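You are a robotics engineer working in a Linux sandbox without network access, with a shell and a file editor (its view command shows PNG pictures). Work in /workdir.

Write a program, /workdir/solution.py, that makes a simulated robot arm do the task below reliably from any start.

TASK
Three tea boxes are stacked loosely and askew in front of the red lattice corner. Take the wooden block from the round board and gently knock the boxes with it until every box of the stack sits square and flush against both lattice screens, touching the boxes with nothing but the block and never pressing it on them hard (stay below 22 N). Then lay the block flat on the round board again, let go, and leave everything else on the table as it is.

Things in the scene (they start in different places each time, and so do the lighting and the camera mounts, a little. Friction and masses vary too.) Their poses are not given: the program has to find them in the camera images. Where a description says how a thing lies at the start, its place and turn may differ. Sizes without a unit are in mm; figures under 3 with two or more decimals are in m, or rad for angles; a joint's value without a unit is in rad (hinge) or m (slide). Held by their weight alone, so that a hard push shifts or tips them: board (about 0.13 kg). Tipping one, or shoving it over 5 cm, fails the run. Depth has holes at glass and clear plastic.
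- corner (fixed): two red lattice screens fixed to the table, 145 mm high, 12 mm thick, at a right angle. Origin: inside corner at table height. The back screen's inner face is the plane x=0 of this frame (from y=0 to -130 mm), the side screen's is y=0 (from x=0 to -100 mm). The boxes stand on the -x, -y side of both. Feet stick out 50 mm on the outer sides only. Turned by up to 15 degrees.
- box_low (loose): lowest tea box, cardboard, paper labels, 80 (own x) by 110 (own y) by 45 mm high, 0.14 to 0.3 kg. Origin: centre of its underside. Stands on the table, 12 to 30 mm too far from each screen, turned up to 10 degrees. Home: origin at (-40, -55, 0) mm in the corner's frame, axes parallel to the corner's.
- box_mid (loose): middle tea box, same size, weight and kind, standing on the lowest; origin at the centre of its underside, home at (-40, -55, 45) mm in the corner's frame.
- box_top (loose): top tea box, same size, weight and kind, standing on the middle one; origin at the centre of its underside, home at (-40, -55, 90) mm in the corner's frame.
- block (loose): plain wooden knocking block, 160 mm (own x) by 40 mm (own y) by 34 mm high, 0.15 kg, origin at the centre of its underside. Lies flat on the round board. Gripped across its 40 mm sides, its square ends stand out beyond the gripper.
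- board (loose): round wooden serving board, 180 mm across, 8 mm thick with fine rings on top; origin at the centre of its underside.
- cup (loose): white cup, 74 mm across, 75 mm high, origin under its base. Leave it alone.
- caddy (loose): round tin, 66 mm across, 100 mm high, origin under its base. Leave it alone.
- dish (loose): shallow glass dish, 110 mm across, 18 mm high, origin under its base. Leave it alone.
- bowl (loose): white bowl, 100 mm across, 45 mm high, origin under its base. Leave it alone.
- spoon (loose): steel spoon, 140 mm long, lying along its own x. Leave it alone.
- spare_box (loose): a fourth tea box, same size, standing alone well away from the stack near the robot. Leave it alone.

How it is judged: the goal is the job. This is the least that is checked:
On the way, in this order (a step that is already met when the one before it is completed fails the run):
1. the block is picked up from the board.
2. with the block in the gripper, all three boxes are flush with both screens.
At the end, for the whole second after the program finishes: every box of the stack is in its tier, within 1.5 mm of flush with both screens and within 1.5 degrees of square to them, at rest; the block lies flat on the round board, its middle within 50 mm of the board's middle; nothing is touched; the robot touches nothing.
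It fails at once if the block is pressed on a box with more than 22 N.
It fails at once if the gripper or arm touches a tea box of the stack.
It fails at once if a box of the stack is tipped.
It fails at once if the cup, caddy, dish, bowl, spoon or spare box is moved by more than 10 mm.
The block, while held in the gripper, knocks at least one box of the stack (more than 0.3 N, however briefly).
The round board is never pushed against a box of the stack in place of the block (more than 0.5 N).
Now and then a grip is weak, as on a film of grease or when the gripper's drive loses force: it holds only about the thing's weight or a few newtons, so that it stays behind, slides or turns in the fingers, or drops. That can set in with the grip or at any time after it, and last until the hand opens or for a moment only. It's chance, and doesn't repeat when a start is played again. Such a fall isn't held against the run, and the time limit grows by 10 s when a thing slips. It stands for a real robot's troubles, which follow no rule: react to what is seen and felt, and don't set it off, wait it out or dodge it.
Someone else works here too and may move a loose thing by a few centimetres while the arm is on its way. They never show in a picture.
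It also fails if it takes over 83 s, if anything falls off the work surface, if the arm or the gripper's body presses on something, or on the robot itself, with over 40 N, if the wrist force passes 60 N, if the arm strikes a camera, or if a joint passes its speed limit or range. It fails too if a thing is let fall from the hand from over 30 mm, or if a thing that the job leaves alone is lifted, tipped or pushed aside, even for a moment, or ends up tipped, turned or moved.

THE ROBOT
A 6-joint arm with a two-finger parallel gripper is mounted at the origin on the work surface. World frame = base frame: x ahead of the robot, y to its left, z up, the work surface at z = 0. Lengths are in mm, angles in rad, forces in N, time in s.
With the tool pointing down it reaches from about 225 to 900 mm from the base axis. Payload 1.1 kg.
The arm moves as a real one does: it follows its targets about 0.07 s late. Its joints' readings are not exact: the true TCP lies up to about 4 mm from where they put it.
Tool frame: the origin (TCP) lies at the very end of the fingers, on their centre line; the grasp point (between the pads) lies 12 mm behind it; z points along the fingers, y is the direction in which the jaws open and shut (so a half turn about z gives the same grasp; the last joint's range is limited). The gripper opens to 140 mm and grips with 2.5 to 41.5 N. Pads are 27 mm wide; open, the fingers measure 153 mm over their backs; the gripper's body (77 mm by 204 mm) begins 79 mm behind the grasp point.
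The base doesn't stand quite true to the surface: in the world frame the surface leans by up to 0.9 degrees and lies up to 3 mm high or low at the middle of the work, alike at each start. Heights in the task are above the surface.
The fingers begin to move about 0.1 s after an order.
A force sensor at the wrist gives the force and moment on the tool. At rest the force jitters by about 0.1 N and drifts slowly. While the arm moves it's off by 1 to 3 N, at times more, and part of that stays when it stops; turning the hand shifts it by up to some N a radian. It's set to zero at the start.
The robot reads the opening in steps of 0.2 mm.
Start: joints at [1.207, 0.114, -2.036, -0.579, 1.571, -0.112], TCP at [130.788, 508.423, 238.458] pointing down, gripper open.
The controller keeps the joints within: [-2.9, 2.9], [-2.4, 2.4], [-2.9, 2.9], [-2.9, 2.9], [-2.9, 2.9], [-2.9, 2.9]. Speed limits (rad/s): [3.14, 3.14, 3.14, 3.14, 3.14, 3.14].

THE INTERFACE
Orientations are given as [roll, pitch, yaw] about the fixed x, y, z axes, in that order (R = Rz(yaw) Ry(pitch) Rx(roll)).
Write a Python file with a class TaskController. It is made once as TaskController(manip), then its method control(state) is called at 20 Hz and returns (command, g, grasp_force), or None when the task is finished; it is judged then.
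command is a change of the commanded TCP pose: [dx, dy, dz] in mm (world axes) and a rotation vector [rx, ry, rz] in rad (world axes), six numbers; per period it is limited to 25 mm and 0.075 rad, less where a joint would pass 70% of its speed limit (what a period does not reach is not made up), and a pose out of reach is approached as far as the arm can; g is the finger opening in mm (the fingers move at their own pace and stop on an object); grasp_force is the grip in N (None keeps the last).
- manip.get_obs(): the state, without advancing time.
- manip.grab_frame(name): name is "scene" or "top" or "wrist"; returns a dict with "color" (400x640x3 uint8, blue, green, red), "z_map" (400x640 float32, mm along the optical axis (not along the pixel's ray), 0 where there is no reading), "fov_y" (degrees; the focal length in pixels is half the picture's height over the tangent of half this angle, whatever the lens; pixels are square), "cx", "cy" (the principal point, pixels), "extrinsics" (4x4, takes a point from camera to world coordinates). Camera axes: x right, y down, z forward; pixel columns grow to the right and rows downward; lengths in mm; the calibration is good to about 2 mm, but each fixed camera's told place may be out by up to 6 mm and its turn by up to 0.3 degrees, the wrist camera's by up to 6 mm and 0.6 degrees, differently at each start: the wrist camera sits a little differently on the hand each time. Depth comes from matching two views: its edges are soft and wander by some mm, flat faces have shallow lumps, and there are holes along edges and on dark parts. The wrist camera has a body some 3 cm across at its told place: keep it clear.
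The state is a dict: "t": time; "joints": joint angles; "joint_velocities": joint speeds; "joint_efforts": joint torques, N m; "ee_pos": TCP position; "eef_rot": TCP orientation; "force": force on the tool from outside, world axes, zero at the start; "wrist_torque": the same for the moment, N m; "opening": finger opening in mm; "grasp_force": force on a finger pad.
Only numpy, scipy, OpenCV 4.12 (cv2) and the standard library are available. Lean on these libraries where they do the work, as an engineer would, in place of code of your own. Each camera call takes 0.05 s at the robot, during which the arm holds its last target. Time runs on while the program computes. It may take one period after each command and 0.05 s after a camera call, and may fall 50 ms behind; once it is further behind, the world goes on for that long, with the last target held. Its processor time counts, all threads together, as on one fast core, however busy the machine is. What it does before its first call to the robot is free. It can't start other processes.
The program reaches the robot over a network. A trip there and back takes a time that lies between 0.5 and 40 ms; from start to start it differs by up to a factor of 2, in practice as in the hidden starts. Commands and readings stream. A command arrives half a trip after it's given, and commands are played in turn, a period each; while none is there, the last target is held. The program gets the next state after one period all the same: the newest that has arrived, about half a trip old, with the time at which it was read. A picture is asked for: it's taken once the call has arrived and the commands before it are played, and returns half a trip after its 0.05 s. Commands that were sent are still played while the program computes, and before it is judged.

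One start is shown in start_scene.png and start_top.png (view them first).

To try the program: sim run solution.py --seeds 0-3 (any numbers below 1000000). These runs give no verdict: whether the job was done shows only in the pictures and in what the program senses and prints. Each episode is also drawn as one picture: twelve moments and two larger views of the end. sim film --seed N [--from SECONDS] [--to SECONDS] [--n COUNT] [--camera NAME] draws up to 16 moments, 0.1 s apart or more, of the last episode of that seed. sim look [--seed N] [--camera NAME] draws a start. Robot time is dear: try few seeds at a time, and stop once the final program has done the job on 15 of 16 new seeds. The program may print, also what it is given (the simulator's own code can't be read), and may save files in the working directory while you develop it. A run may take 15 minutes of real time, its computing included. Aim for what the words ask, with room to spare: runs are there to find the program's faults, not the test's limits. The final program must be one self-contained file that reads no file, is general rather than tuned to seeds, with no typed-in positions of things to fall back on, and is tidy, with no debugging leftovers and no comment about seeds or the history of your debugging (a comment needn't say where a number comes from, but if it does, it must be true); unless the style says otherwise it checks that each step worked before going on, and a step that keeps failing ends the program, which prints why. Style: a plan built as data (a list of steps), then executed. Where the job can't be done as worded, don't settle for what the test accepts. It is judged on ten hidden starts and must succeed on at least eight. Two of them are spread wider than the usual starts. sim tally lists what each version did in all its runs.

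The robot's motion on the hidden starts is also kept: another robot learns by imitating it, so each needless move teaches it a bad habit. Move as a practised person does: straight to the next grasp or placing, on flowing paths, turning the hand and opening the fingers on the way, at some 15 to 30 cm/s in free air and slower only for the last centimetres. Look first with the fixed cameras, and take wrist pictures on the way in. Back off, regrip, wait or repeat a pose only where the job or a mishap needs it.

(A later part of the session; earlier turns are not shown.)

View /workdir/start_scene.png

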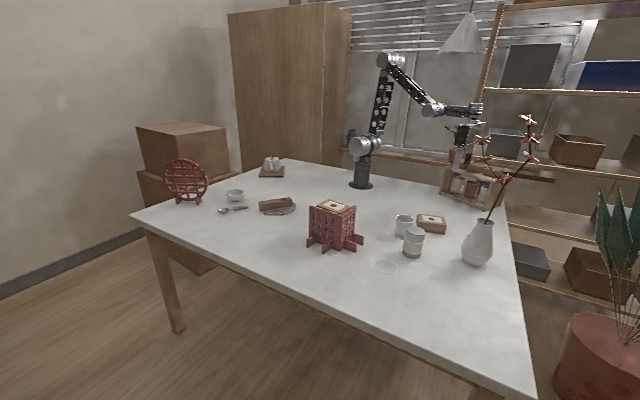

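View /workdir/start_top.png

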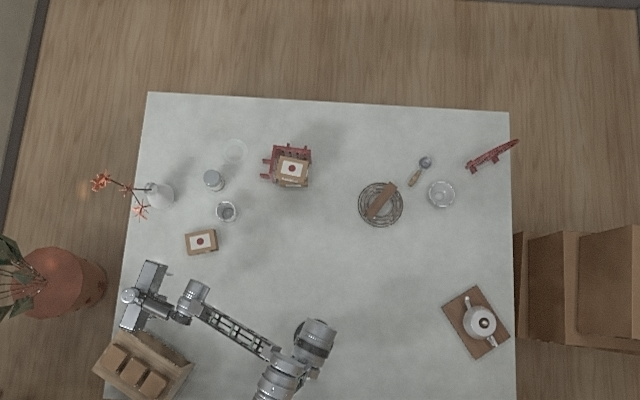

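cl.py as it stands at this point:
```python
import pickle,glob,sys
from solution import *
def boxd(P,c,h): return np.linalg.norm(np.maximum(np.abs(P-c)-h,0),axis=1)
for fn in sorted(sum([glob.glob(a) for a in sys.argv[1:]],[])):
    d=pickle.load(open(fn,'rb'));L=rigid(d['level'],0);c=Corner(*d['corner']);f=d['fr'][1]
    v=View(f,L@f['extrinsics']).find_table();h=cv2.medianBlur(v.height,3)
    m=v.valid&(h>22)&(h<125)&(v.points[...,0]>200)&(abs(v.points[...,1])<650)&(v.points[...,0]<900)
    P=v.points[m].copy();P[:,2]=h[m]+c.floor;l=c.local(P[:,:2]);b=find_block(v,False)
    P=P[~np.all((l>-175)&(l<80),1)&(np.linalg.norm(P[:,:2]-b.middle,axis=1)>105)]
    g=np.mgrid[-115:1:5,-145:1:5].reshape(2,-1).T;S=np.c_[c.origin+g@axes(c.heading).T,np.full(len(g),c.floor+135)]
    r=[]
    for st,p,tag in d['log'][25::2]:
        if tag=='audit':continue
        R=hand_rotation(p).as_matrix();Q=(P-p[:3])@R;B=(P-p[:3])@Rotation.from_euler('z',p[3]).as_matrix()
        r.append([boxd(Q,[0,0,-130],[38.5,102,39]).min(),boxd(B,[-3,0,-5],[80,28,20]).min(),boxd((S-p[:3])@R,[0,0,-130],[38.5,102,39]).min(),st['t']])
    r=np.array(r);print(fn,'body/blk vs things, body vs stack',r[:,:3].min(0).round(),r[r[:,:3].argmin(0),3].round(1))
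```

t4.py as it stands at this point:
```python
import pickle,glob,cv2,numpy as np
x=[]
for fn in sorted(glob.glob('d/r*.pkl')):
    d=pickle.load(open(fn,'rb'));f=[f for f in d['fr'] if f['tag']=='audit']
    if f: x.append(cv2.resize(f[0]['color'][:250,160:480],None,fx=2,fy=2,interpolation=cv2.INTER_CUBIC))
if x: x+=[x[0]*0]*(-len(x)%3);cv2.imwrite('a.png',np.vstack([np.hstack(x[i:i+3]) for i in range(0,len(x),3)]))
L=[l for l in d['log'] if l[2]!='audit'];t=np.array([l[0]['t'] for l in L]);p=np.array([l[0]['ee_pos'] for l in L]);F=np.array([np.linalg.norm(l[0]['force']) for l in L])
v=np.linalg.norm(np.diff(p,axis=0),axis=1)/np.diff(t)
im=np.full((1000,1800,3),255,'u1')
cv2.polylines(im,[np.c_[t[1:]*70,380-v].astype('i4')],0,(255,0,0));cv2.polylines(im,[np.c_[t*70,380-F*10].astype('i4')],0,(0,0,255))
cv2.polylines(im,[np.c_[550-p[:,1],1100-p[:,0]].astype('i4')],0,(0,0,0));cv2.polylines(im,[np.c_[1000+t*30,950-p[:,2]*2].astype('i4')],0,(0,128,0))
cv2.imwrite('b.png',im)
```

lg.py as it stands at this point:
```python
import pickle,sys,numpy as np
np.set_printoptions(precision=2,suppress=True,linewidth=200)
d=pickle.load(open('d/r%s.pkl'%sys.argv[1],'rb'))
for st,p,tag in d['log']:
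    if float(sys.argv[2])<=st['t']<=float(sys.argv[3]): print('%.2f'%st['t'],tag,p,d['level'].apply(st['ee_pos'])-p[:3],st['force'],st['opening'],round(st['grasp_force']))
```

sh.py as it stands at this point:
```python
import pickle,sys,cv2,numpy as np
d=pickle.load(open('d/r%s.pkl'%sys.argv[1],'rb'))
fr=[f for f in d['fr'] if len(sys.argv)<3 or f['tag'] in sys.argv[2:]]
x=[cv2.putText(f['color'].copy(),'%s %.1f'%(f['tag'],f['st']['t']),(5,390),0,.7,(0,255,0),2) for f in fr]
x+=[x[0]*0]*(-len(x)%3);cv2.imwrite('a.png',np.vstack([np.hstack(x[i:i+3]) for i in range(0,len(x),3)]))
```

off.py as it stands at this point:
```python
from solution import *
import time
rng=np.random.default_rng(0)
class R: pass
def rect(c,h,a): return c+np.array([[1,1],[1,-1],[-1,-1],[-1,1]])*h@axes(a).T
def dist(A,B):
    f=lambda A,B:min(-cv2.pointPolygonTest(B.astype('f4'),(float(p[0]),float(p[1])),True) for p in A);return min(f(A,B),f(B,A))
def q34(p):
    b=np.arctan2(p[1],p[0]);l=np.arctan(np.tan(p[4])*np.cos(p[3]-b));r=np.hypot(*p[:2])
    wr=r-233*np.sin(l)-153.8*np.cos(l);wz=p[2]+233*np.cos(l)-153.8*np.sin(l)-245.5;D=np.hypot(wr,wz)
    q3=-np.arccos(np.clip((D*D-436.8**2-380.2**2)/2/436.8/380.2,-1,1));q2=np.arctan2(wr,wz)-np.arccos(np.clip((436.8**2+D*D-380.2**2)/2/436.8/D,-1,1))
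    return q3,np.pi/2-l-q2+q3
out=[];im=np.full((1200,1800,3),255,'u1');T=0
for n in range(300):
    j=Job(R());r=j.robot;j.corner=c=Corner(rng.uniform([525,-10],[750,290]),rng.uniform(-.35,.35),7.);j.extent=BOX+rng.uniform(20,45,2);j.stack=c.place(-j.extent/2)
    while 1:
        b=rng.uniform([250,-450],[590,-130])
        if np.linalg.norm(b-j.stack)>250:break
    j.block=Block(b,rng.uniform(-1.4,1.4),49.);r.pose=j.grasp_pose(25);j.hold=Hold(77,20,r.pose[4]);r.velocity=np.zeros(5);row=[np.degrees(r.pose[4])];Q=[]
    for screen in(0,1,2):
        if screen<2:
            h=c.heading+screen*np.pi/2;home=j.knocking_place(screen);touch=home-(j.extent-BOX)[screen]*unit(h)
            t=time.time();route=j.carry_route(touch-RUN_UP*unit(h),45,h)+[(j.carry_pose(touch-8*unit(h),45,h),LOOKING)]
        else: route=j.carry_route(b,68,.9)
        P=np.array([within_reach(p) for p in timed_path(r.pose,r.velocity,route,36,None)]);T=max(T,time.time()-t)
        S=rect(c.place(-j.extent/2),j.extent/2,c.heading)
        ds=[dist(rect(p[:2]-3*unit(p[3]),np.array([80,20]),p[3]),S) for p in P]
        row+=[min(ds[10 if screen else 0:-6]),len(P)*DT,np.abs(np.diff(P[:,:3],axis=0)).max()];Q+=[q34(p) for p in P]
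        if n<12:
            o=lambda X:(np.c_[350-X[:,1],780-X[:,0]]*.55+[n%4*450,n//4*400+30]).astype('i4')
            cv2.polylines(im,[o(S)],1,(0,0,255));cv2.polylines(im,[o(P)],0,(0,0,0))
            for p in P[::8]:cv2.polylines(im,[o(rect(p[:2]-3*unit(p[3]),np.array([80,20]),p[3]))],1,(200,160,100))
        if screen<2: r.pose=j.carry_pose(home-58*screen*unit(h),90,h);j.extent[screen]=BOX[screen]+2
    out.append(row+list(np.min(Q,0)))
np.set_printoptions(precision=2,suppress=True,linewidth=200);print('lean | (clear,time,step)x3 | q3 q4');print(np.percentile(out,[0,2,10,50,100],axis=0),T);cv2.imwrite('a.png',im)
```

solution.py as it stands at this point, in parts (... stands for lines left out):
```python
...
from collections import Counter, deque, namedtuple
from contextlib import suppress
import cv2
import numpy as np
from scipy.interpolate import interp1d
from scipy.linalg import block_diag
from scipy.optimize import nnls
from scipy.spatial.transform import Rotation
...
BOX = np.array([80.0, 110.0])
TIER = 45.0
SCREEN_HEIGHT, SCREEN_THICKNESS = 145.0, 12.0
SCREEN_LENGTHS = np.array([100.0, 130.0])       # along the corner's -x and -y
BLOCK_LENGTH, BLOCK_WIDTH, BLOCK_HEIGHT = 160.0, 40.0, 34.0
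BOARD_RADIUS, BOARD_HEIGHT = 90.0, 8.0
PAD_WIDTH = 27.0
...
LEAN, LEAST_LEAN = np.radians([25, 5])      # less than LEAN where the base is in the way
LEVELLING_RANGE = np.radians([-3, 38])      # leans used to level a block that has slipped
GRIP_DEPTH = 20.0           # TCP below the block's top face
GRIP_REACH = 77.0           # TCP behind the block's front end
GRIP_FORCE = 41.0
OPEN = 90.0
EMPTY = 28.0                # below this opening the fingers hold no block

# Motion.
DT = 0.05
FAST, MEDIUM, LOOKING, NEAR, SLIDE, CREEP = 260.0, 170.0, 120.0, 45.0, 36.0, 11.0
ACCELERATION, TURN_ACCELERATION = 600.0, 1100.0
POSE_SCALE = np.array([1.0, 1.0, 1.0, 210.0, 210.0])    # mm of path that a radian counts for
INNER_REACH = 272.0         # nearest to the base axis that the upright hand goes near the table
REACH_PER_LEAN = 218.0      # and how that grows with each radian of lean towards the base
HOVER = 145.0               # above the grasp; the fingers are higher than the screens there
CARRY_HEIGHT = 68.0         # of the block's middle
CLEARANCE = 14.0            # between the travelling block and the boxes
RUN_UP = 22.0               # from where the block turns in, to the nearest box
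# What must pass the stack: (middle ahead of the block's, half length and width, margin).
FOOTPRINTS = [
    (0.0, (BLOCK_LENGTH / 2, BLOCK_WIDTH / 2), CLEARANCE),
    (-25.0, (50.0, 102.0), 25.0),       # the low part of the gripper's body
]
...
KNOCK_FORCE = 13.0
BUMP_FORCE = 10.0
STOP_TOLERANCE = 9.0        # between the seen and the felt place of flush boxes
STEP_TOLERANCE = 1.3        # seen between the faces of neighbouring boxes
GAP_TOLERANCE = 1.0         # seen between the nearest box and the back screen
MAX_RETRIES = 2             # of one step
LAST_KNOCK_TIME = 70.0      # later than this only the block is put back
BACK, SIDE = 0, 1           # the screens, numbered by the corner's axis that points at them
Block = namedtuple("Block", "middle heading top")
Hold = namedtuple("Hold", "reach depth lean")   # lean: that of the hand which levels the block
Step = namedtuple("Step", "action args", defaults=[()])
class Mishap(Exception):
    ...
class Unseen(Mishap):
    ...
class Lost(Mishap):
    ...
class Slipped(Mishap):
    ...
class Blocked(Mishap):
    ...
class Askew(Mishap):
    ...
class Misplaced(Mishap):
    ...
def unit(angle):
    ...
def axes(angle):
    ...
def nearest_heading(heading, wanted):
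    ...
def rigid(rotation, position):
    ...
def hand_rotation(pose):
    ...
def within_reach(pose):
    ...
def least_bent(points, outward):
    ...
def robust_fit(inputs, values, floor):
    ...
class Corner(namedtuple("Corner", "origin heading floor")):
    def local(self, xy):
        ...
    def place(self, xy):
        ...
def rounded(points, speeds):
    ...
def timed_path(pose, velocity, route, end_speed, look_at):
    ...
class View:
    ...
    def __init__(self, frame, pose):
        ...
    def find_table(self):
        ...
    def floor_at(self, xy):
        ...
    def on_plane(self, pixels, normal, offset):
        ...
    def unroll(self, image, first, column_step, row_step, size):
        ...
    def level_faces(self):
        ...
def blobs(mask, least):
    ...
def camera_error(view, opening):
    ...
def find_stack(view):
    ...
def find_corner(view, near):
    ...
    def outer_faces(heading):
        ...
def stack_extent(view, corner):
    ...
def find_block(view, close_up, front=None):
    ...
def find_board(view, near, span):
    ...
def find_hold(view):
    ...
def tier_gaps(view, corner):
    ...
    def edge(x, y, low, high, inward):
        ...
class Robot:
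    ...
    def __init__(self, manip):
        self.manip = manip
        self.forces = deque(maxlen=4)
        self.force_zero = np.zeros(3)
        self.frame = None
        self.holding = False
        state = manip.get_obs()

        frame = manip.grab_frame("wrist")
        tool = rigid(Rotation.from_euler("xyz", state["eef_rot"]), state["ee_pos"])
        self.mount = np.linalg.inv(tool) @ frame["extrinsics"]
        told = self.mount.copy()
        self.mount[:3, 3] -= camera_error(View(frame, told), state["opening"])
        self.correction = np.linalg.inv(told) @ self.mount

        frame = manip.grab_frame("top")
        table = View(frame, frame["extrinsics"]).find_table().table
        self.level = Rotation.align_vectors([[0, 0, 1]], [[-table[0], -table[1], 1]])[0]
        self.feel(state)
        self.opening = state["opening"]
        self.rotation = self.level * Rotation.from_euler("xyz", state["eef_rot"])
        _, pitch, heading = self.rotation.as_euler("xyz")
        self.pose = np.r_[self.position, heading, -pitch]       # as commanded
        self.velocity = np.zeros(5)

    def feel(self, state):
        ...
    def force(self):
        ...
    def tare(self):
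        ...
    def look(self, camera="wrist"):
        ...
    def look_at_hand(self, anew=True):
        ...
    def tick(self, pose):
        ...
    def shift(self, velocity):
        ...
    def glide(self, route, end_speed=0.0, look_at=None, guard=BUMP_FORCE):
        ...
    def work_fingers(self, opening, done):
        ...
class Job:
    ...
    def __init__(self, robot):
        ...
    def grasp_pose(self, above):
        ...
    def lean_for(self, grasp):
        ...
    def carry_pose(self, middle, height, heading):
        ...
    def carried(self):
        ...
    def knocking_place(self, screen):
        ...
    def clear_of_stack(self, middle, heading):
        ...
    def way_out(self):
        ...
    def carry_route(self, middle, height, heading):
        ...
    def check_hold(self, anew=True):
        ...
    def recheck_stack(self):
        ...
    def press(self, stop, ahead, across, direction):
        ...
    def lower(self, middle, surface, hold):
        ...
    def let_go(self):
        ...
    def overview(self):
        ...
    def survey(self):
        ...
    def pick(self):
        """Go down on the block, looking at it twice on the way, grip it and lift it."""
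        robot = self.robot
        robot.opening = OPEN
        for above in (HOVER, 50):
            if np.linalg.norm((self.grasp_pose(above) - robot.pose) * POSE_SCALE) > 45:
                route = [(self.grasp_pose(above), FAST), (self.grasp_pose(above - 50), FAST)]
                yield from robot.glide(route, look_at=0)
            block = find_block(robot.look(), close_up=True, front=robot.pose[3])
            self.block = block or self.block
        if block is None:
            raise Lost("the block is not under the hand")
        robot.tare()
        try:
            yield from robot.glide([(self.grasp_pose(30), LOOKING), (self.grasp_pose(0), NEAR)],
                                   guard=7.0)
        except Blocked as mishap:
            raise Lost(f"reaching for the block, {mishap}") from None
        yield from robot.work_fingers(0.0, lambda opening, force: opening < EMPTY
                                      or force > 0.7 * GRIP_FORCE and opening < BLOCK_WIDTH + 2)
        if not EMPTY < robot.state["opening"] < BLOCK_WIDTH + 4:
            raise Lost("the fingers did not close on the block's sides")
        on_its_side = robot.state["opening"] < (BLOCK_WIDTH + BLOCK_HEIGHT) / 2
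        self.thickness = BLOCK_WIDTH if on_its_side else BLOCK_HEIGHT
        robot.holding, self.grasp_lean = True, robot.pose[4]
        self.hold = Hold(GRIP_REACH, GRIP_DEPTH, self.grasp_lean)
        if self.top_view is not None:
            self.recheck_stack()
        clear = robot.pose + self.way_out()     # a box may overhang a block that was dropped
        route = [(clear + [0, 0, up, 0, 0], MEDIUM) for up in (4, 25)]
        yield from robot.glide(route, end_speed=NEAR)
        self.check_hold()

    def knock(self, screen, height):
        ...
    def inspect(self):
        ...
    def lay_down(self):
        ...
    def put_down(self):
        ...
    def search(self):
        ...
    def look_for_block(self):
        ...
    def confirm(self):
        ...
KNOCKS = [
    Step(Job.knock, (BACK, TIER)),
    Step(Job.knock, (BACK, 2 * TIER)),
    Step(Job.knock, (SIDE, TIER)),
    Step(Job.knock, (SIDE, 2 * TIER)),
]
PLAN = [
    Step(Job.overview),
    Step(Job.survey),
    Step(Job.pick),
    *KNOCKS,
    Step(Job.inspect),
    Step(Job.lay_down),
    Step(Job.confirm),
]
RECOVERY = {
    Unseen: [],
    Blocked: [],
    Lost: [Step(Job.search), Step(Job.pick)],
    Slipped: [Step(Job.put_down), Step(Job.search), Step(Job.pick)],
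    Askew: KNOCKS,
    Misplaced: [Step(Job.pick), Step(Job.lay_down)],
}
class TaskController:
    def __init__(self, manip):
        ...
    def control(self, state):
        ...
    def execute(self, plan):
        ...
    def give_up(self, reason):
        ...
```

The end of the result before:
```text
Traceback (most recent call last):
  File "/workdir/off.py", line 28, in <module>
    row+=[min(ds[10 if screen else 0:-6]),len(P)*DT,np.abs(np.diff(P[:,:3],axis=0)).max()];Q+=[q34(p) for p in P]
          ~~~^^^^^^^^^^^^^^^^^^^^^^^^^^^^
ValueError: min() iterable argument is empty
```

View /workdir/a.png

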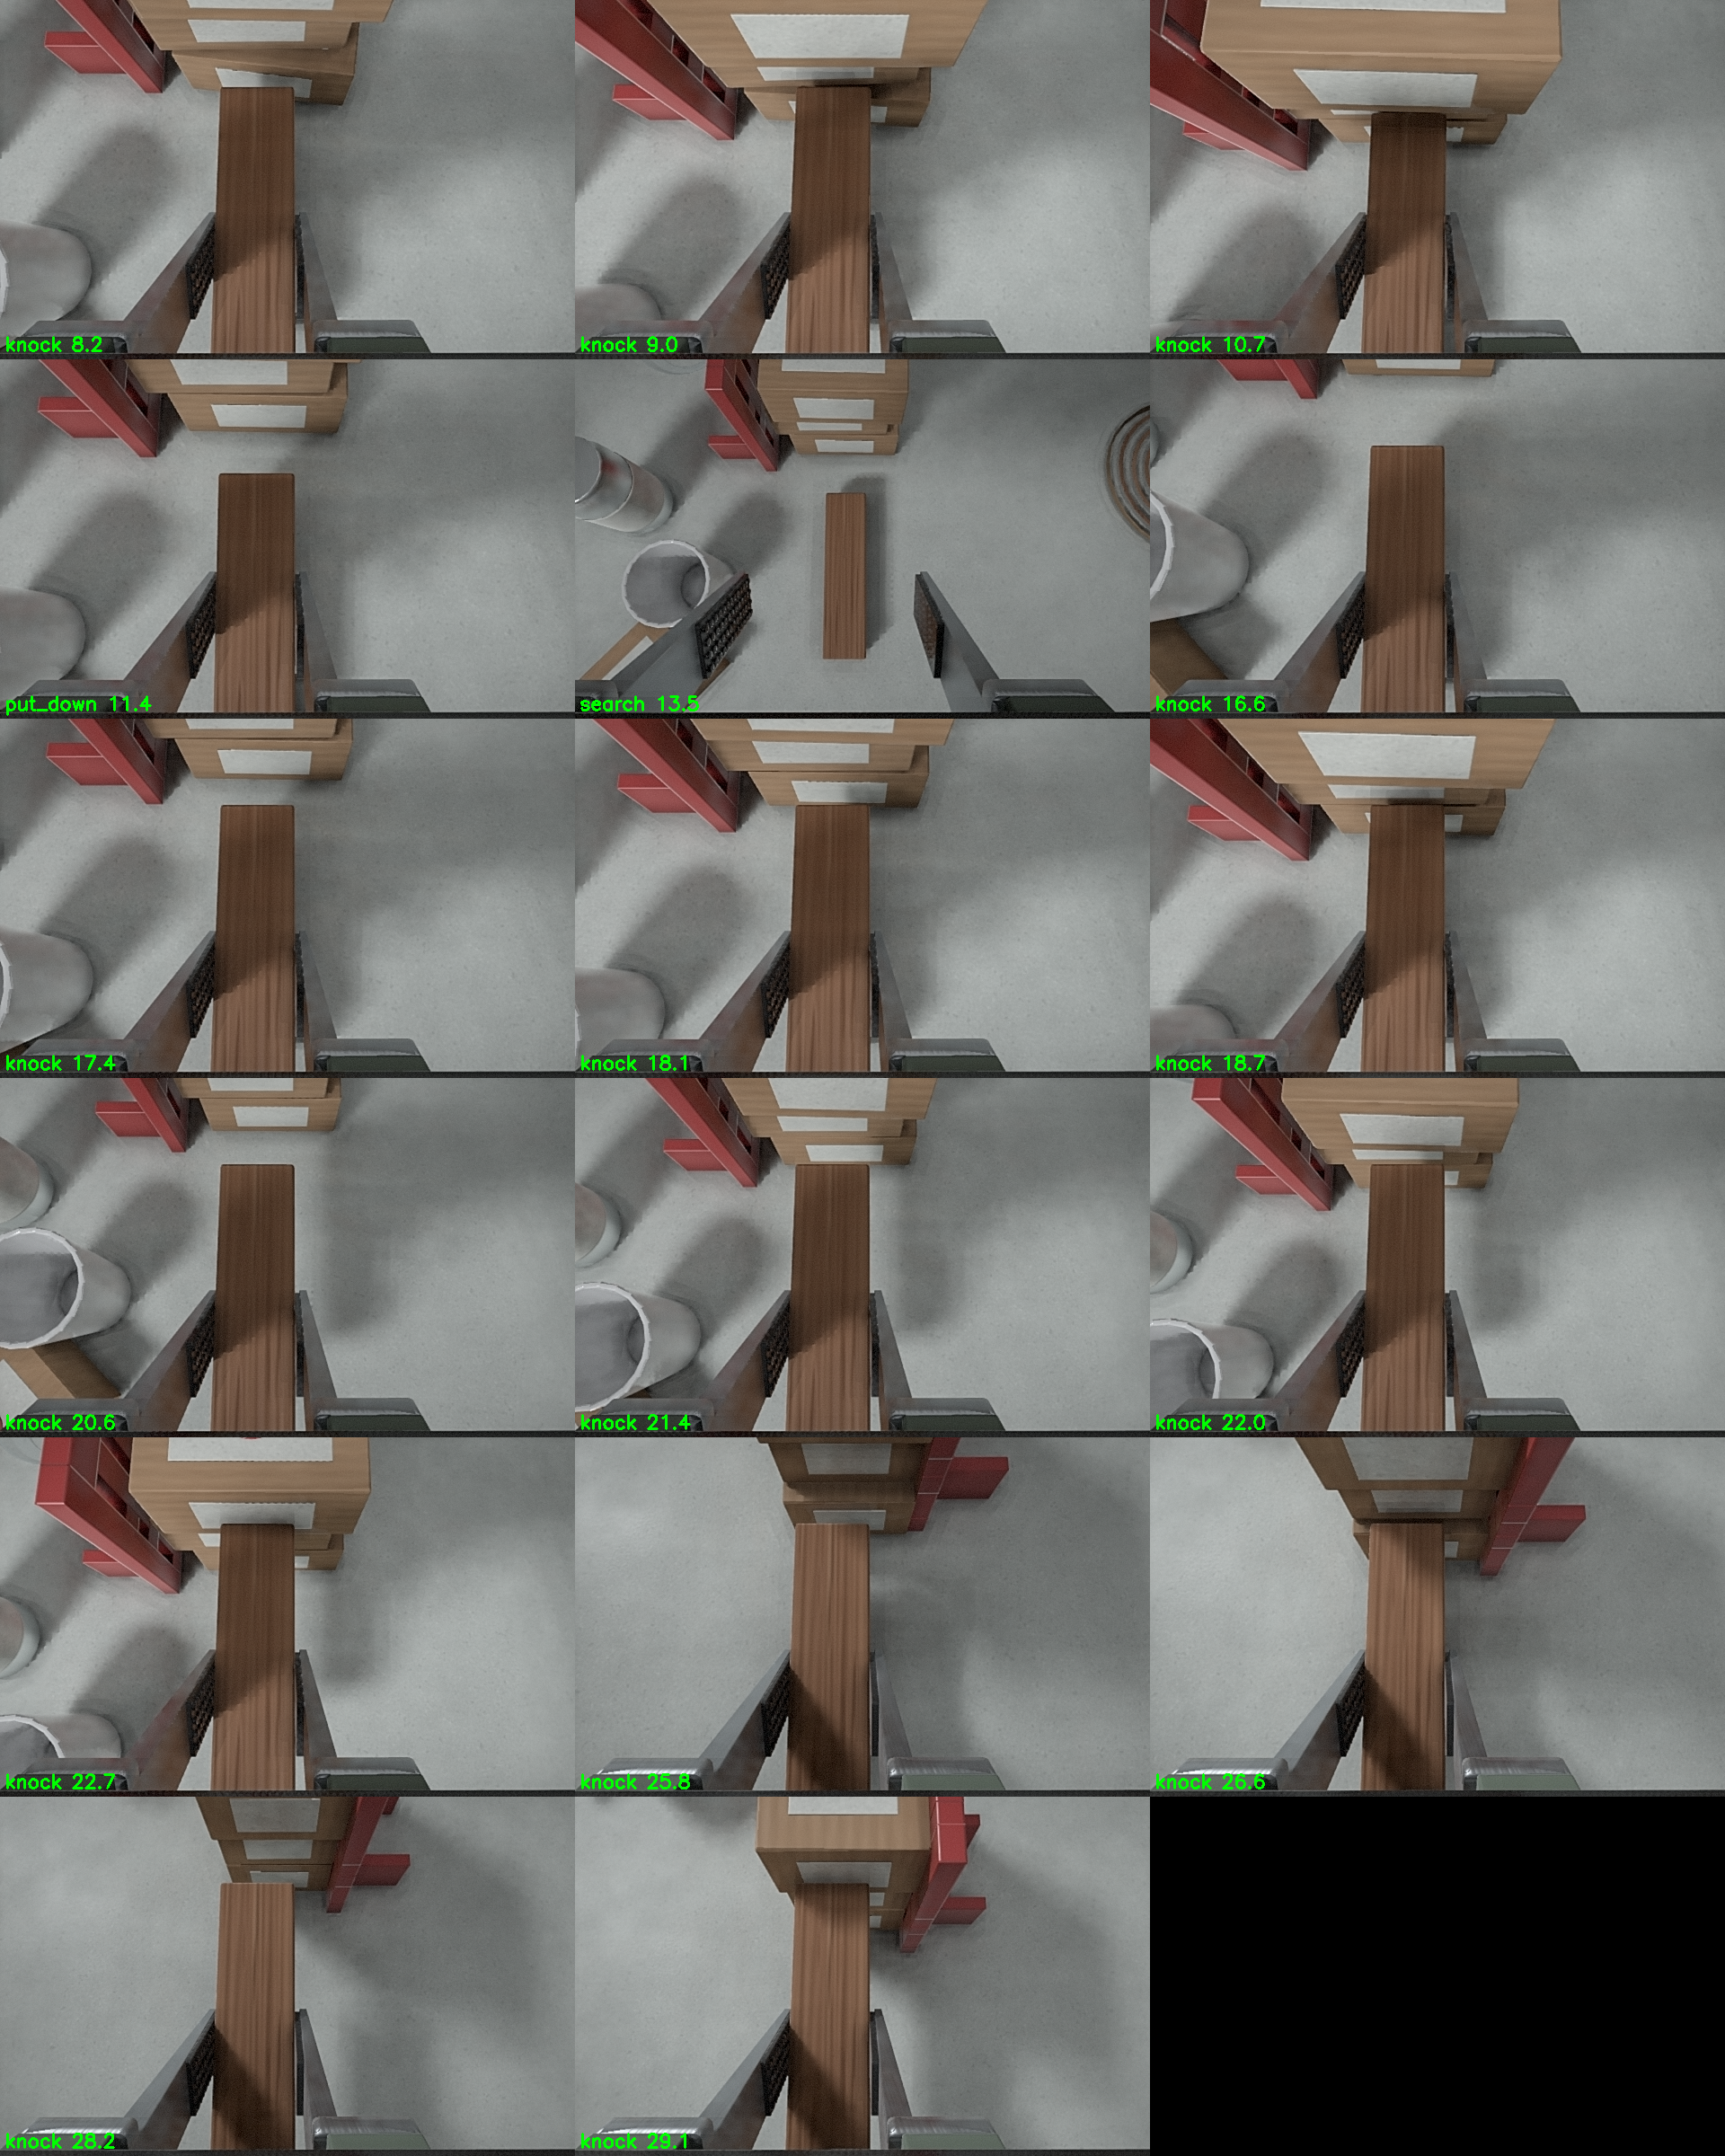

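```bash
cd /workdir; sed -i 's/ds\[10 if screen else 0:-6\]/ds[10 if screen==1 else 0:-6] or [99]/' off.py; python3 off.py && cp a.png c.png
```

```text
lean | (clear,time,step)x3 | q3 q4
[[ 5.    3.87  1.15  4.37 13.54  2.2   7.96 13.74  0.8   5.44 -2.89 -2.58]
 [ 5.09 10.77  1.3   6.89 13.54  2.2   8.01 36.04  0.95  6.93 -2.88 -2.52]
 [12.61 13.56  1.6   8.81 13.54  2.2   8.11 55.97  1.2   8.58 -2.86 -2.45]
 [25.   22.22  2.1  11.86 13.62  2.2   8.6  56.63  1.65 10.24 -2.74 -2.18]
 [25.   41.55  3.4  13.66 13.78  2.25  9.09 57.03  2.7  12.92 -2.29 -1.56]] 0.011960268020629883
```

View /workdir/c.png

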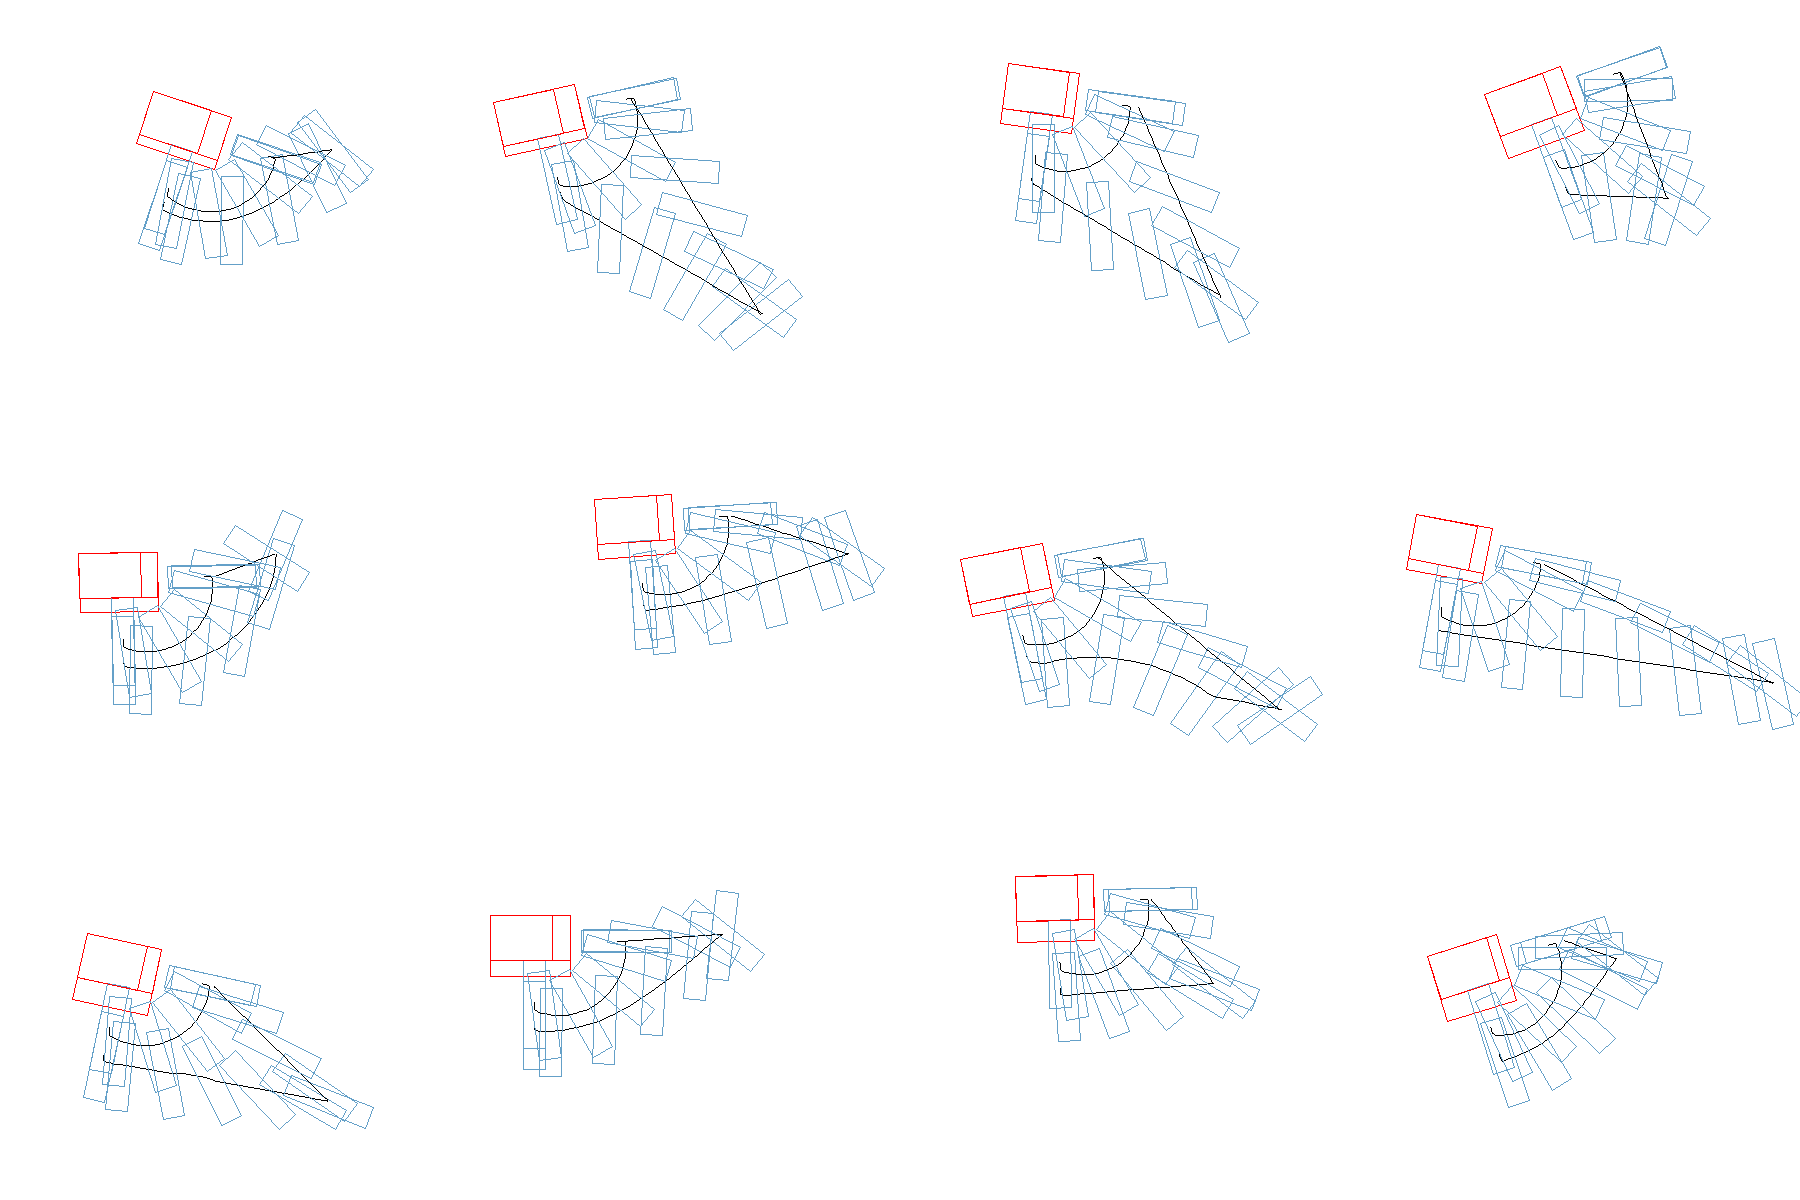

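```bash
cd /workdir; python3 - <<'E'
s=open('solution.py').read()
def rep(a,b):
    global s
    assert s.count(a)==1,a
    s=s.replace(a,b)
rep("INNER_REACH = 272.0","INNER_REACH = 278.0");rep("218.0","212.0")
rep('''        self.rotation = self.level * Rotation.from_euler("xyz", state["eef_rot"])
        _, pitch, heading = self.rotation.as_euler("xyz")
        self.pose = np.r_[self.position, heading, -pitch]       # as commanded
        self.velocity = np.zeros(5)
''','''        self.adopt_reading()

    def adopt_reading(self):
        """Take the resting arm's own reading as its commanded pose."""
        self.rotation = self.level * Rotation.from_euler("xyz", self.state["eef_rot"])
        _, pitch, heading = self.rotation.as_euler("xyz")
        self.pose = np.r_[self.position, heading, -pitch]
        self.velocity = np.zeros(5)
''')
rep('''        on_its_side = ''','''        if np.linalg.norm(robot.position - robot.pose[:3]) > 4:     # a command was cut short
            robot.adopt_reading()
        on_its_side = ''')
open('solution.py','w').write(s)
E
rm d/r*.pkl; mk(){ (cat solution.py; echo "INJ=$1"; cat devtail.py; echo "$2") > dev.py; }; mk "('drop',21.3)"; sim run dev.py --seeds 18; mk None "
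_s=PLAN[1].action
def sv(job):
    job.block=job.block._replace(middle=job.block.middle+[15,-38]);job.board=job.board+[-35,30]
    yield from _s(job)
PLAN[1]=Step(sv)"; sim run dev.py --seeds 19; mk "('weak',15)" "Job.lean_for=lambda s,g:LEAST_LEAN"; sim run dev.py --seeds 20; python3 cl.py 'd/r*.pkl'; python3 t4.py
```

```text
seed 18: ran (23.69 s, 0.05 s of it while the program computed)
  peaks (forces smoothed over 0.04 s; joint_speed as a share of its limit): {'wrist_N': 14.76, 'joint_speed': 0.52}
  printed:
     [overview() 0.1-0.1] 
     [survey() 0.1-2.9] (Corner(origin=([609.25,  50.6 ]), heading=-0.209, floor=6.895), ([104.73, 139.62]), Block(middle=([ 471.28, -246.4 ]), heading=-0.418, top=39.447), ([ 481.28, -246.4 ]))
     [pick() 2.9-6.4] (Block(middle=([ 469.65, -247.97]), heading=-0.456, top=48.813), Hold(reach=76.732, depth=19.948, lean=0.432))
     [knock(0, 45.0) 6.4-9.6] ({0: -1.681}, Hold(reach=76.062, depth=16.951, lean=0.455), 'peak', 13.7)
     [knock(0, 90.0) 9.6-12.0] ({0: -1.966}, Hold(reach=75.665, depth=16.980, lean=0.455), 'peak', 14.6)
     [knock(1, 45.0) 12.0-15.9] ({0: -1.966, 1: -1.365}, Hold(reach=75.504, depth=16.969, lean=0.455), 'peak', 14.7)
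     [knock(1, 90.0) 15.9-18.7] ({0: -1.966, 1: -0.931}, Hold(reach=75.786, depth=16.949, lean=0.455), 'peak', 14.8)
     gaps [-1.25 -1.25 -1.25 -0.77 -0.33 -0.68]
     [inspect() 18.7-19.3] 
     [lay_down() 19.3-22.3] (([ 483.28, -250.4 ]), 7.2)
     [confirm() 22.3-22.3] (Block(middle=([ 485.84, -249.19]), heading=0.897, top=49.338), ([ 483.28, -250.4 ]))
    Done: the stack is flush and the block is back on the board.
    key 4e5e00a4
seed 18 drawn, picture: /workdir/pics/film_31_18.png
1 run
seed 19: ran (25.53 s, 0.08 s of it while the program computed)
  peaks (forces smoothed over 0.04 s; joint_speed as a share of its limit): {'wrist_N': 14.18, 'joint_speed': 0.51}
  printed:
     [overview() 0.1-0.1] 
     [survey() 0.1-2.1] (Corner(origin=([572.24, 253.49]), heading=-0.228, floor=7.157), ([105.63, 134.57]), Block(middle=([ 313.29, -360.37]), heading=0.412, top=39.520), ([ 269.29, -272.37]))
     [pick() 2.1-6.8] (Block(middle=([ 293.68, -327.78]), heading=0.371, top=48.469), Hold(reach=75.769, depth=19.692, lean=0.359))
     [knock(0, 45.0) 6.8-10.9] ({0: -2.806}, Hold(reach=75.810, depth=19.703, lean=0.359), 'peak', 13.4)
     [knock(0, 90.0) 10.9-13.4] ({0: -2.789}, Hold(reach=75.549, depth=19.705, lean=0.359), 'peak', 14.4)
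     [knock(1, 45.0) 13.4-17.0] ({0: -2.789, 1: -0.964}, Hold(reach=75.898, depth=19.704, lean=0.360), 'peak', 14.6)
     [knock(1, 90.0) 17.0-19.4] ({0: -2.789, 1: -1.050}, Hold(reach=75.635, depth=19.695, lean=0.359), 'peak', 14.1)
     gaps [-0.5  -0.5  -0.5  -1.56 -0.93 -0.68]
     [inspect() 19.4-20.0] 
     [lay_down() 20.0-24.1] (([ 301.29, -312.37]), 15.1)
     [confirm() 24.1-24.1] (Block(middle=([ 304.14, -310.64]), heading=0.887, top=49.089), ([ 303.29, -308.37]))
    Done: the stack is flush and the block is back on the board.
    key e1e0a736
seed 19 drawn, picture: /workdir/pics/film_32_19.png
1 run
seed 20: ran (36.32 s, 0.12 s of it while the program computed)
  peaks (forces smoothed over 0.04 s; joint_speed as a share of its limit): {'wrist_N': 13.62, 'joint_speed': 0.45}
  printed:
     [overview() 0.1-0.1] 
     [survey() 0.1-2.5] (Corner(origin=([567.55, 255.77]), heading=0.013, floor=9.211), ([107.92, 142.35]), Block(middle=([ 420.87, -311.23]), heading=-0.850, top=51.112), ([ 418.87, -315.23]))
     [pick() 2.5-6.9] (Block(middle=([ 423.84, -303.81]), heading=-0.846, top=48.196), Hold(reach=75.282, depth=19.946, lean=0.093))
     [knock(0, 45.0) 6.9-11.3] ({0: 1.234}, Hold(reach=75.319, depth=19.959, lean=0.093), 'peak', 13.5)
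     [knock(0, 90.0) 11.3-14.1] ({0: 0.991}, Hold(reach=75.214, depth=19.964, lean=0.092), 'peak', 14.0)
    INJECT weak 15.0167
     [knock(1, 45.0) 14.1-18.7] ({0: 0.991}, Hold(reach=75.207, depth=19.881, lean=0.092), 'peak', 14.0)
    knock at 18.7 s: the block is sliding in the fingers
     [put_down() 18.7-20.5] 
     [search() 20.5-21.8] 
     [pick() 21.8-24.6] (Block(middle=([524.46,   4.49]), heading=1.587, top=41.755), Hold(reach=74.857, depth=19.961, lean=0.088))
     [knock(1, 45.0) 24.6-26.8] ({0: 0.991, 1: -2.440}, Hold(reach=74.841, depth=19.948, lean=0.088), 'peak', 13.4)
     [knock(1, 90.0) 26.8-29.5] ({0: 0.991, 1: -2.639}, Hold(reach=74.809, depth=19.978, lean=0.088), 'peak', 13.8)
     gaps [-1.5  -1.75 -1.75  1.84  2.14  2.04]
     [inspect() 29.5-30.3] 
     [lay_down() 30.3-34.8] (([ 422.87, -307.23]), 12.5)
     [confirm() 34.8-34.8] (Block(middle=([ 423.82, -306.97]), heading=0.907, top=48.672), ([ 422.87, -307.23]))
    Done: the stack is flush and the block is back on the board.
    key ea5320f0
seed 20 drawn, picture: /workdir/pics/film_33_20.png
1 run
d/r4e5e00a4.pkl body/blk vs things, body vs stack [ 84. 110.  45.] [21.1  5.2 15.9]
d/re1e0a736.pkl body/blk vs things, body vs stack [85. 91. 36.] [10.9 10.7 17. ]
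d/rea5320f0.pkl body/blk vs things, body vs stack [120. 141.   1.] [11.3  5.7 18.7]
```

```bash
cd /workdir; python3 lg.py 4e5e00a4 6.0 8.7; python3 sh.py 4e5e00a4 pick knock; python3 lg.py e1e0a736 22.3 23.1
```

```text
6.02 pick [ 472.34 -249.29   28.81   -0.46    0.44] [-0.04  0.22 -0.13] [ 0.35  0.09 -0.92] 39.78 41
6.12 pick [ 472.34 -249.29   29.83   -0.46    0.44] [-0.02  0.2  -1.04] [ 0.22  0.19 -1.8 ] 39.78 41
6.17 pick [ 472.34 -249.29   31.78   -0.46    0.44] [ 0.15  0.07 -2.26] [-0.04  0.26 -2.12] 39.78 41
6.22 pick [ 472.34 -249.29   35.46   -0.46    0.44] [ 0.27 -0.04 -4.43] [ 0.62  0.53 -2.61] 39.78 41
6.27 pick [ 472.34 -249.29   40.62   -0.46    0.44] [ 0.17 -0.01 -6.7 ] [ 0.11  0.37 -2.55] 39.78 41
6.32 pick [ 472.34 -249.29   46.39   -0.46    0.44] [ 0.04  0.01 -7.85] [-0.41 -0.02 -2.16] 39.78 41
6.37 pick [ 472.34 -249.29   50.83   -0.46    0.44] [ 0.17 -0.16 -6.33] [-0.73 -0.38 -2.11] 39.78 41
6.42 pick [ 472.34 -249.29   53.81   -0.46    0.44] [ 0.54 -0.52 -3.37] [-0.54 -0.23 -0.5 ] 39.78 41
6.52 knock [ 470.67 -248.26   55.27   -0.45    0.44] [ 2.65 -1.96  1.57] [ 0.91 -0.62 -0.82] 39.78 41
6.57 knock [ 468.03 -246.64   57.56   -0.45    0.43] [ 3.87 -2.48 -0.65] [ 0.86 -0.61 -1.46] 39.78 41
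6.62 knock [ 464.21 -244.25   60.42   -0.44    0.43] [ 4.83 -2.74 -3.14] [ 1.42 -1.07 -2.09] 39.78 41
6.67 knock [ 459.04 -240.94   63.36   -0.43    0.43] [ 6.13 -3.44 -4.24] [ 1.28 -0.94 -0.84] 39.78 31
6.72 knock [ 452.55 -236.51   66.01   -0.42    0.43] [ 7.58 -4.56 -4.28] [ 1.73 -0.25 -0.78] 39.984 15
6.77 knock [ 444.91 -230.76   68.1    -0.41    0.43] [ 9.2 -6.3 -3.2] [ 0.77 -0.15 -3.  ] 39.78 41
6.82 knock [ 436.41 -223.45   69.6    -0.4     0.43] [10.53 -8.38 -1.98] [ 1.32  1.01 -2.12] 39.78 41
6.87 knock [ 427.52 -214.5    70.58   -0.39    0.43] [ 11.26 -10.63  -0.91] [ 1.21 -1.07 -1.93] 39.78 41
6.92 knock [ 419.27 -204.67   71.14   -0.38    0.43] [ 10.6  -12.46  -0.21] [ 0.6  -1.02 -2.51] 39.78 41
6.97 knock [ 411.85 -194.14   71.47   -0.37    0.43] [  9.22 -13.78   0.11] [-0.46 -1.75 -2.27] 39.78 41
7.02 knock [ 405.32 -183.     71.65   -0.36    0.43] [  7.9  -14.76   0.55] [-1.63 -0.82 -2.57] 39.78 41
7.07 knock [ 399.72 -171.34   71.74   -0.35    0.43] [  6.73 -15.45   0.84] [-1.01 -0.83 -2.55] 39.78 41
7.12 knock [ 395.13 -159.24   71.78   -0.34    0.43] [  5.48 -16.04   0.91] [-0.1  -0.77 -2.54] 39.78 41
7.17 knock [ 391.36 -146.84   71.76   -0.33    0.43] [  4.34 -16.47   0.86] [-0.14  0.67 -1.88] 39.78 41
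7.22 knock [ 388.34 -134.23   71.7    -0.32    0.43] [  3.38 -16.75   0.8 ] [-0.99  0.27 -0.92] 39.78 41
7.27 knock [ 385.98 -121.47   71.6    -0.31    0.43] [  2.55 -16.93   0.76] [-0.61 -0.56 -0.41] 39.78 41
7.32 knock [ 384.22 -108.62   71.42   -0.3     0.43] [  1.8  -17.03   0.72] [-0.24 -1.6  -2.68] 39.78 41
7.37 knock [383.02 -95.71  71.16  -0.3    0.43] [  1.11 -17.09   0.71] [ 1.12 -0.09 -2.75] 39.78 41
7.42 knock [382.37 -82.76  70.79  -0.29   0.43] [  0.44 -17.1    0.73] [ 0.8   0.03 -1.24] 39.78 41
7.47 knock [382.24 -69.8   70.24  -0.28   0.43] [ -0.21 -17.09   0.83] [ 1.1   0.87 -0.58] 39.78 41
7.52 knock [382.62 -56.87  69.46  -0.27   0.43] [ -0.83 -17.04   1.01] [ 0.22 -0.23 -0.37] 39.78 41
7.57 knock [383.5  -44.    68.34  -0.26   0.43] [ -1.44 -16.95   1.35] [ 0.31 -1.07 -1.17] 39.78 41
7.62 knock [384.87 -31.24  66.73  -0.25   0.43] [ -2.01 -16.8    1.93] [ 1.75  0.76 -0.5 ] 39.78 41
7.67 knock [386.57 -19.29  64.54  -0.24   0.43] [ -2.93 -15.83   2.65] [ 0.43 -0.63 -0.88] 39.78 41
7.72 knock [388.37  -9.02  61.9   -0.23   0.43] [ -3.41 -13.84   3.36] [ 0.83  1.11 -2.24] 39.78 41
7.77 knock [390.09  -0.45  58.91  -0.23   0.43] [ -3.34 -11.5    4.02] [ 1.19  0.84 -2.15] 39.78 41
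7.82 knock [391.61   6.47  55.78  -0.22   0.43] [-2.99 -9.18  4.43] [ 0.49  0.13 -1.38] 39.78 41
7.87 knock [392.85  11.82  52.8   -0.22   0.43] [-2.56 -7.03  4.4 ] [ 1.12  0.74 -1.49] 39.78 41
7.92 knock [394.59  15.52  50.46  -0.21   0.43] [-2.93 -4.89  3.61] [ 1.   -0.09 -1.55] 39.78 41
7.97 knock [397.97  16.98  49.21  -0.21   0.43] [-4.79 -2.23  2.  ] [-0.39 -0.08 -2.31] 39.78 41
8.02 knock [403.01  16.36  48.95  -0.21   0.43] [-7.07  0.44  0.22] [ 0.23  0.52 -1.43] 39.78 41
8.07 knock [408.61  15.18  48.95  -0.21   0.43] [-8.56  1.71 -1.31] [ 0.32  0.04 -2.34] 39.78 41
8.17 knock [410.72  14.73  49.75  -0.21   0.44] [-1.84  0.77 -0.08] [ 1.03  0.26 -0.66] 39.78 41
8.22 knock [412.7   14.31  50.49  -0.21   0.44] [-2.08  0.79  0.09] [ 0.27 -0.28 -1.48] 39.78 41
8.27 knock [414.69  13.89  51.24  -0.21   0.45] [-2.67  0.79 -0.33] [-0.13  0.22 -1.73] 39.78 41
8.32 knock [416.56  13.49  51.94  -0.21   0.46] [-2.69  0.73 -0.34] [-0.08 -0.29 -1.73] 39.78 41
8.37 knock [418.32  13.12  51.94  -0.21   0.46] [-2.56  0.69  0.13] [-0.08 -0.09 -1.71] 39.78 41
8.42 knock [420.08  12.74  51.94  -0.21   0.46] [-2.76  0.76  0.02] [-1.54  0.76 -0.57] 39.78 41
8.47 knock [421.84  12.37  51.94  -0.21   0.46] [-3.14  0.81 -0.45] [-2.04  0.88 -0.89] 39.78 41
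8.52 knock [423.6   11.99  51.94  -0.21   0.46] [-3.12  0.87 -0.53] [-1.61  0.76 -1.15] 39.78 41
8.57 knock [425.36  11.62  51.94  -0.21   0.46] [-2.99  0.81 -0.48] [-2.02  0.96 -1.11] 39.78 41
8.62 knock [427.12  11.25  51.94  -0.21   0.46] [-2.88  0.74 -0.42] [-1.8   0.79 -1.82] 39.78 41
8.67 knock [428.88  10.87  51.94  -0.21   0.46] [-2.74  0.67 -0.37] [-2.08  0.54 -2.25] 39.78 41
22.30 lay_down [ 303.85 -308.91   39.77    0.9     0.36] [-1.28  1.81  4.22] [ 0.62 -0.04 -1.82] 39.78 41
22.35 lay_down [ 303.93 -309.02   37.16    0.9     0.36] [-0.03  0.05  3.4 ] [ 0.35 -0.74 -2.09] 39.78 41
22.40 lay_down [ 303.93 -309.02   34.92    0.9     0.36] [ 0.12 -0.03  2.49] [ 0.19 -0.31 -2.16] 39.78 41
22.45 lay_down [ 303.93 -309.02   32.79    0.9     0.36] [ 0.18 -0.09  2.38] [ 0.01 -0.13 -1.53] 39.78 41
22.50 lay_down [ 303.93 -309.02   31.44    0.9     0.36] [ 0.25 -0.14  1.95] [ 0.    0.15 -1.75] 39.78 41
22.55 lay_down [ 303.93 -309.02   30.89    0.9     0.36] [0.2  0.01 1.07] [ 0.    0.33 -1.79] 39.78 41
22.60 lay_down [ 303.93 -309.02   30.34    0.9     0.36] [0.12 0.18 0.76] [ 0.11 -0.01 -1.59] 39.78 41
22.65 lay_down [ 303.93 -309.02   29.79    0.9     0.36] [0.16 0.12 0.92] [-0.07  0.1  -1.56] 39.78 41
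22.70 lay_down [ 303.93 -309.02   29.24    0.9     0.36] [ 0.27 -0.02  1.17] [ 0.23 -0.1  -1.61] 39.78 41
22.75 lay_down [ 303.93 -309.02   28.69    0.9     0.36] [ 0.32 -0.11  1.32] [ 0.36  0.2  -1.72] 39.78 41
22.80 lay_down [ 303.93 -309.02   28.14    0.9     0.36] [ 0.32 -0.1   1.33] [ 0.17  0.57 -1.58] 39.78 41
22.85 lay_down [ 303.93 -309.02   27.59    0.9     0.36] [ 0.3  -0.03  1.26] [ 0.31  0.4  -1.21] 39.78 41
22.90 lay_down [ 303.93 -309.02   27.04    0.9     0.36] [ 0.63 -0.06  1.44] [-2.24  1.13  8.38] 39.78 41
22.95 lay_down [ 303.93 -309.02   27.04    0.9     0.36] [ 1.12 -0.35  1.46] [-2.43  2.29 12.82] 39.78 41
23.00 lay_down [ 303.93 -309.02   27.04    0.9     0.36] [ 1.21 -0.42  1.47] [-2.41  2.69 12.17] 39.78 41
23.05 lay_down [ 303.93 -309.02   27.04    0.9     0.36] [ 0.74 -0.38  1.05] [0.39 0.23 0.03] 44.471999999999994 0
23.10 lay_down [ 303.93 -309.02   27.04    0.9     0.36] [ 0.62 -0.26  0.78] [0.04 0.02 0.13] 53.244 0
```

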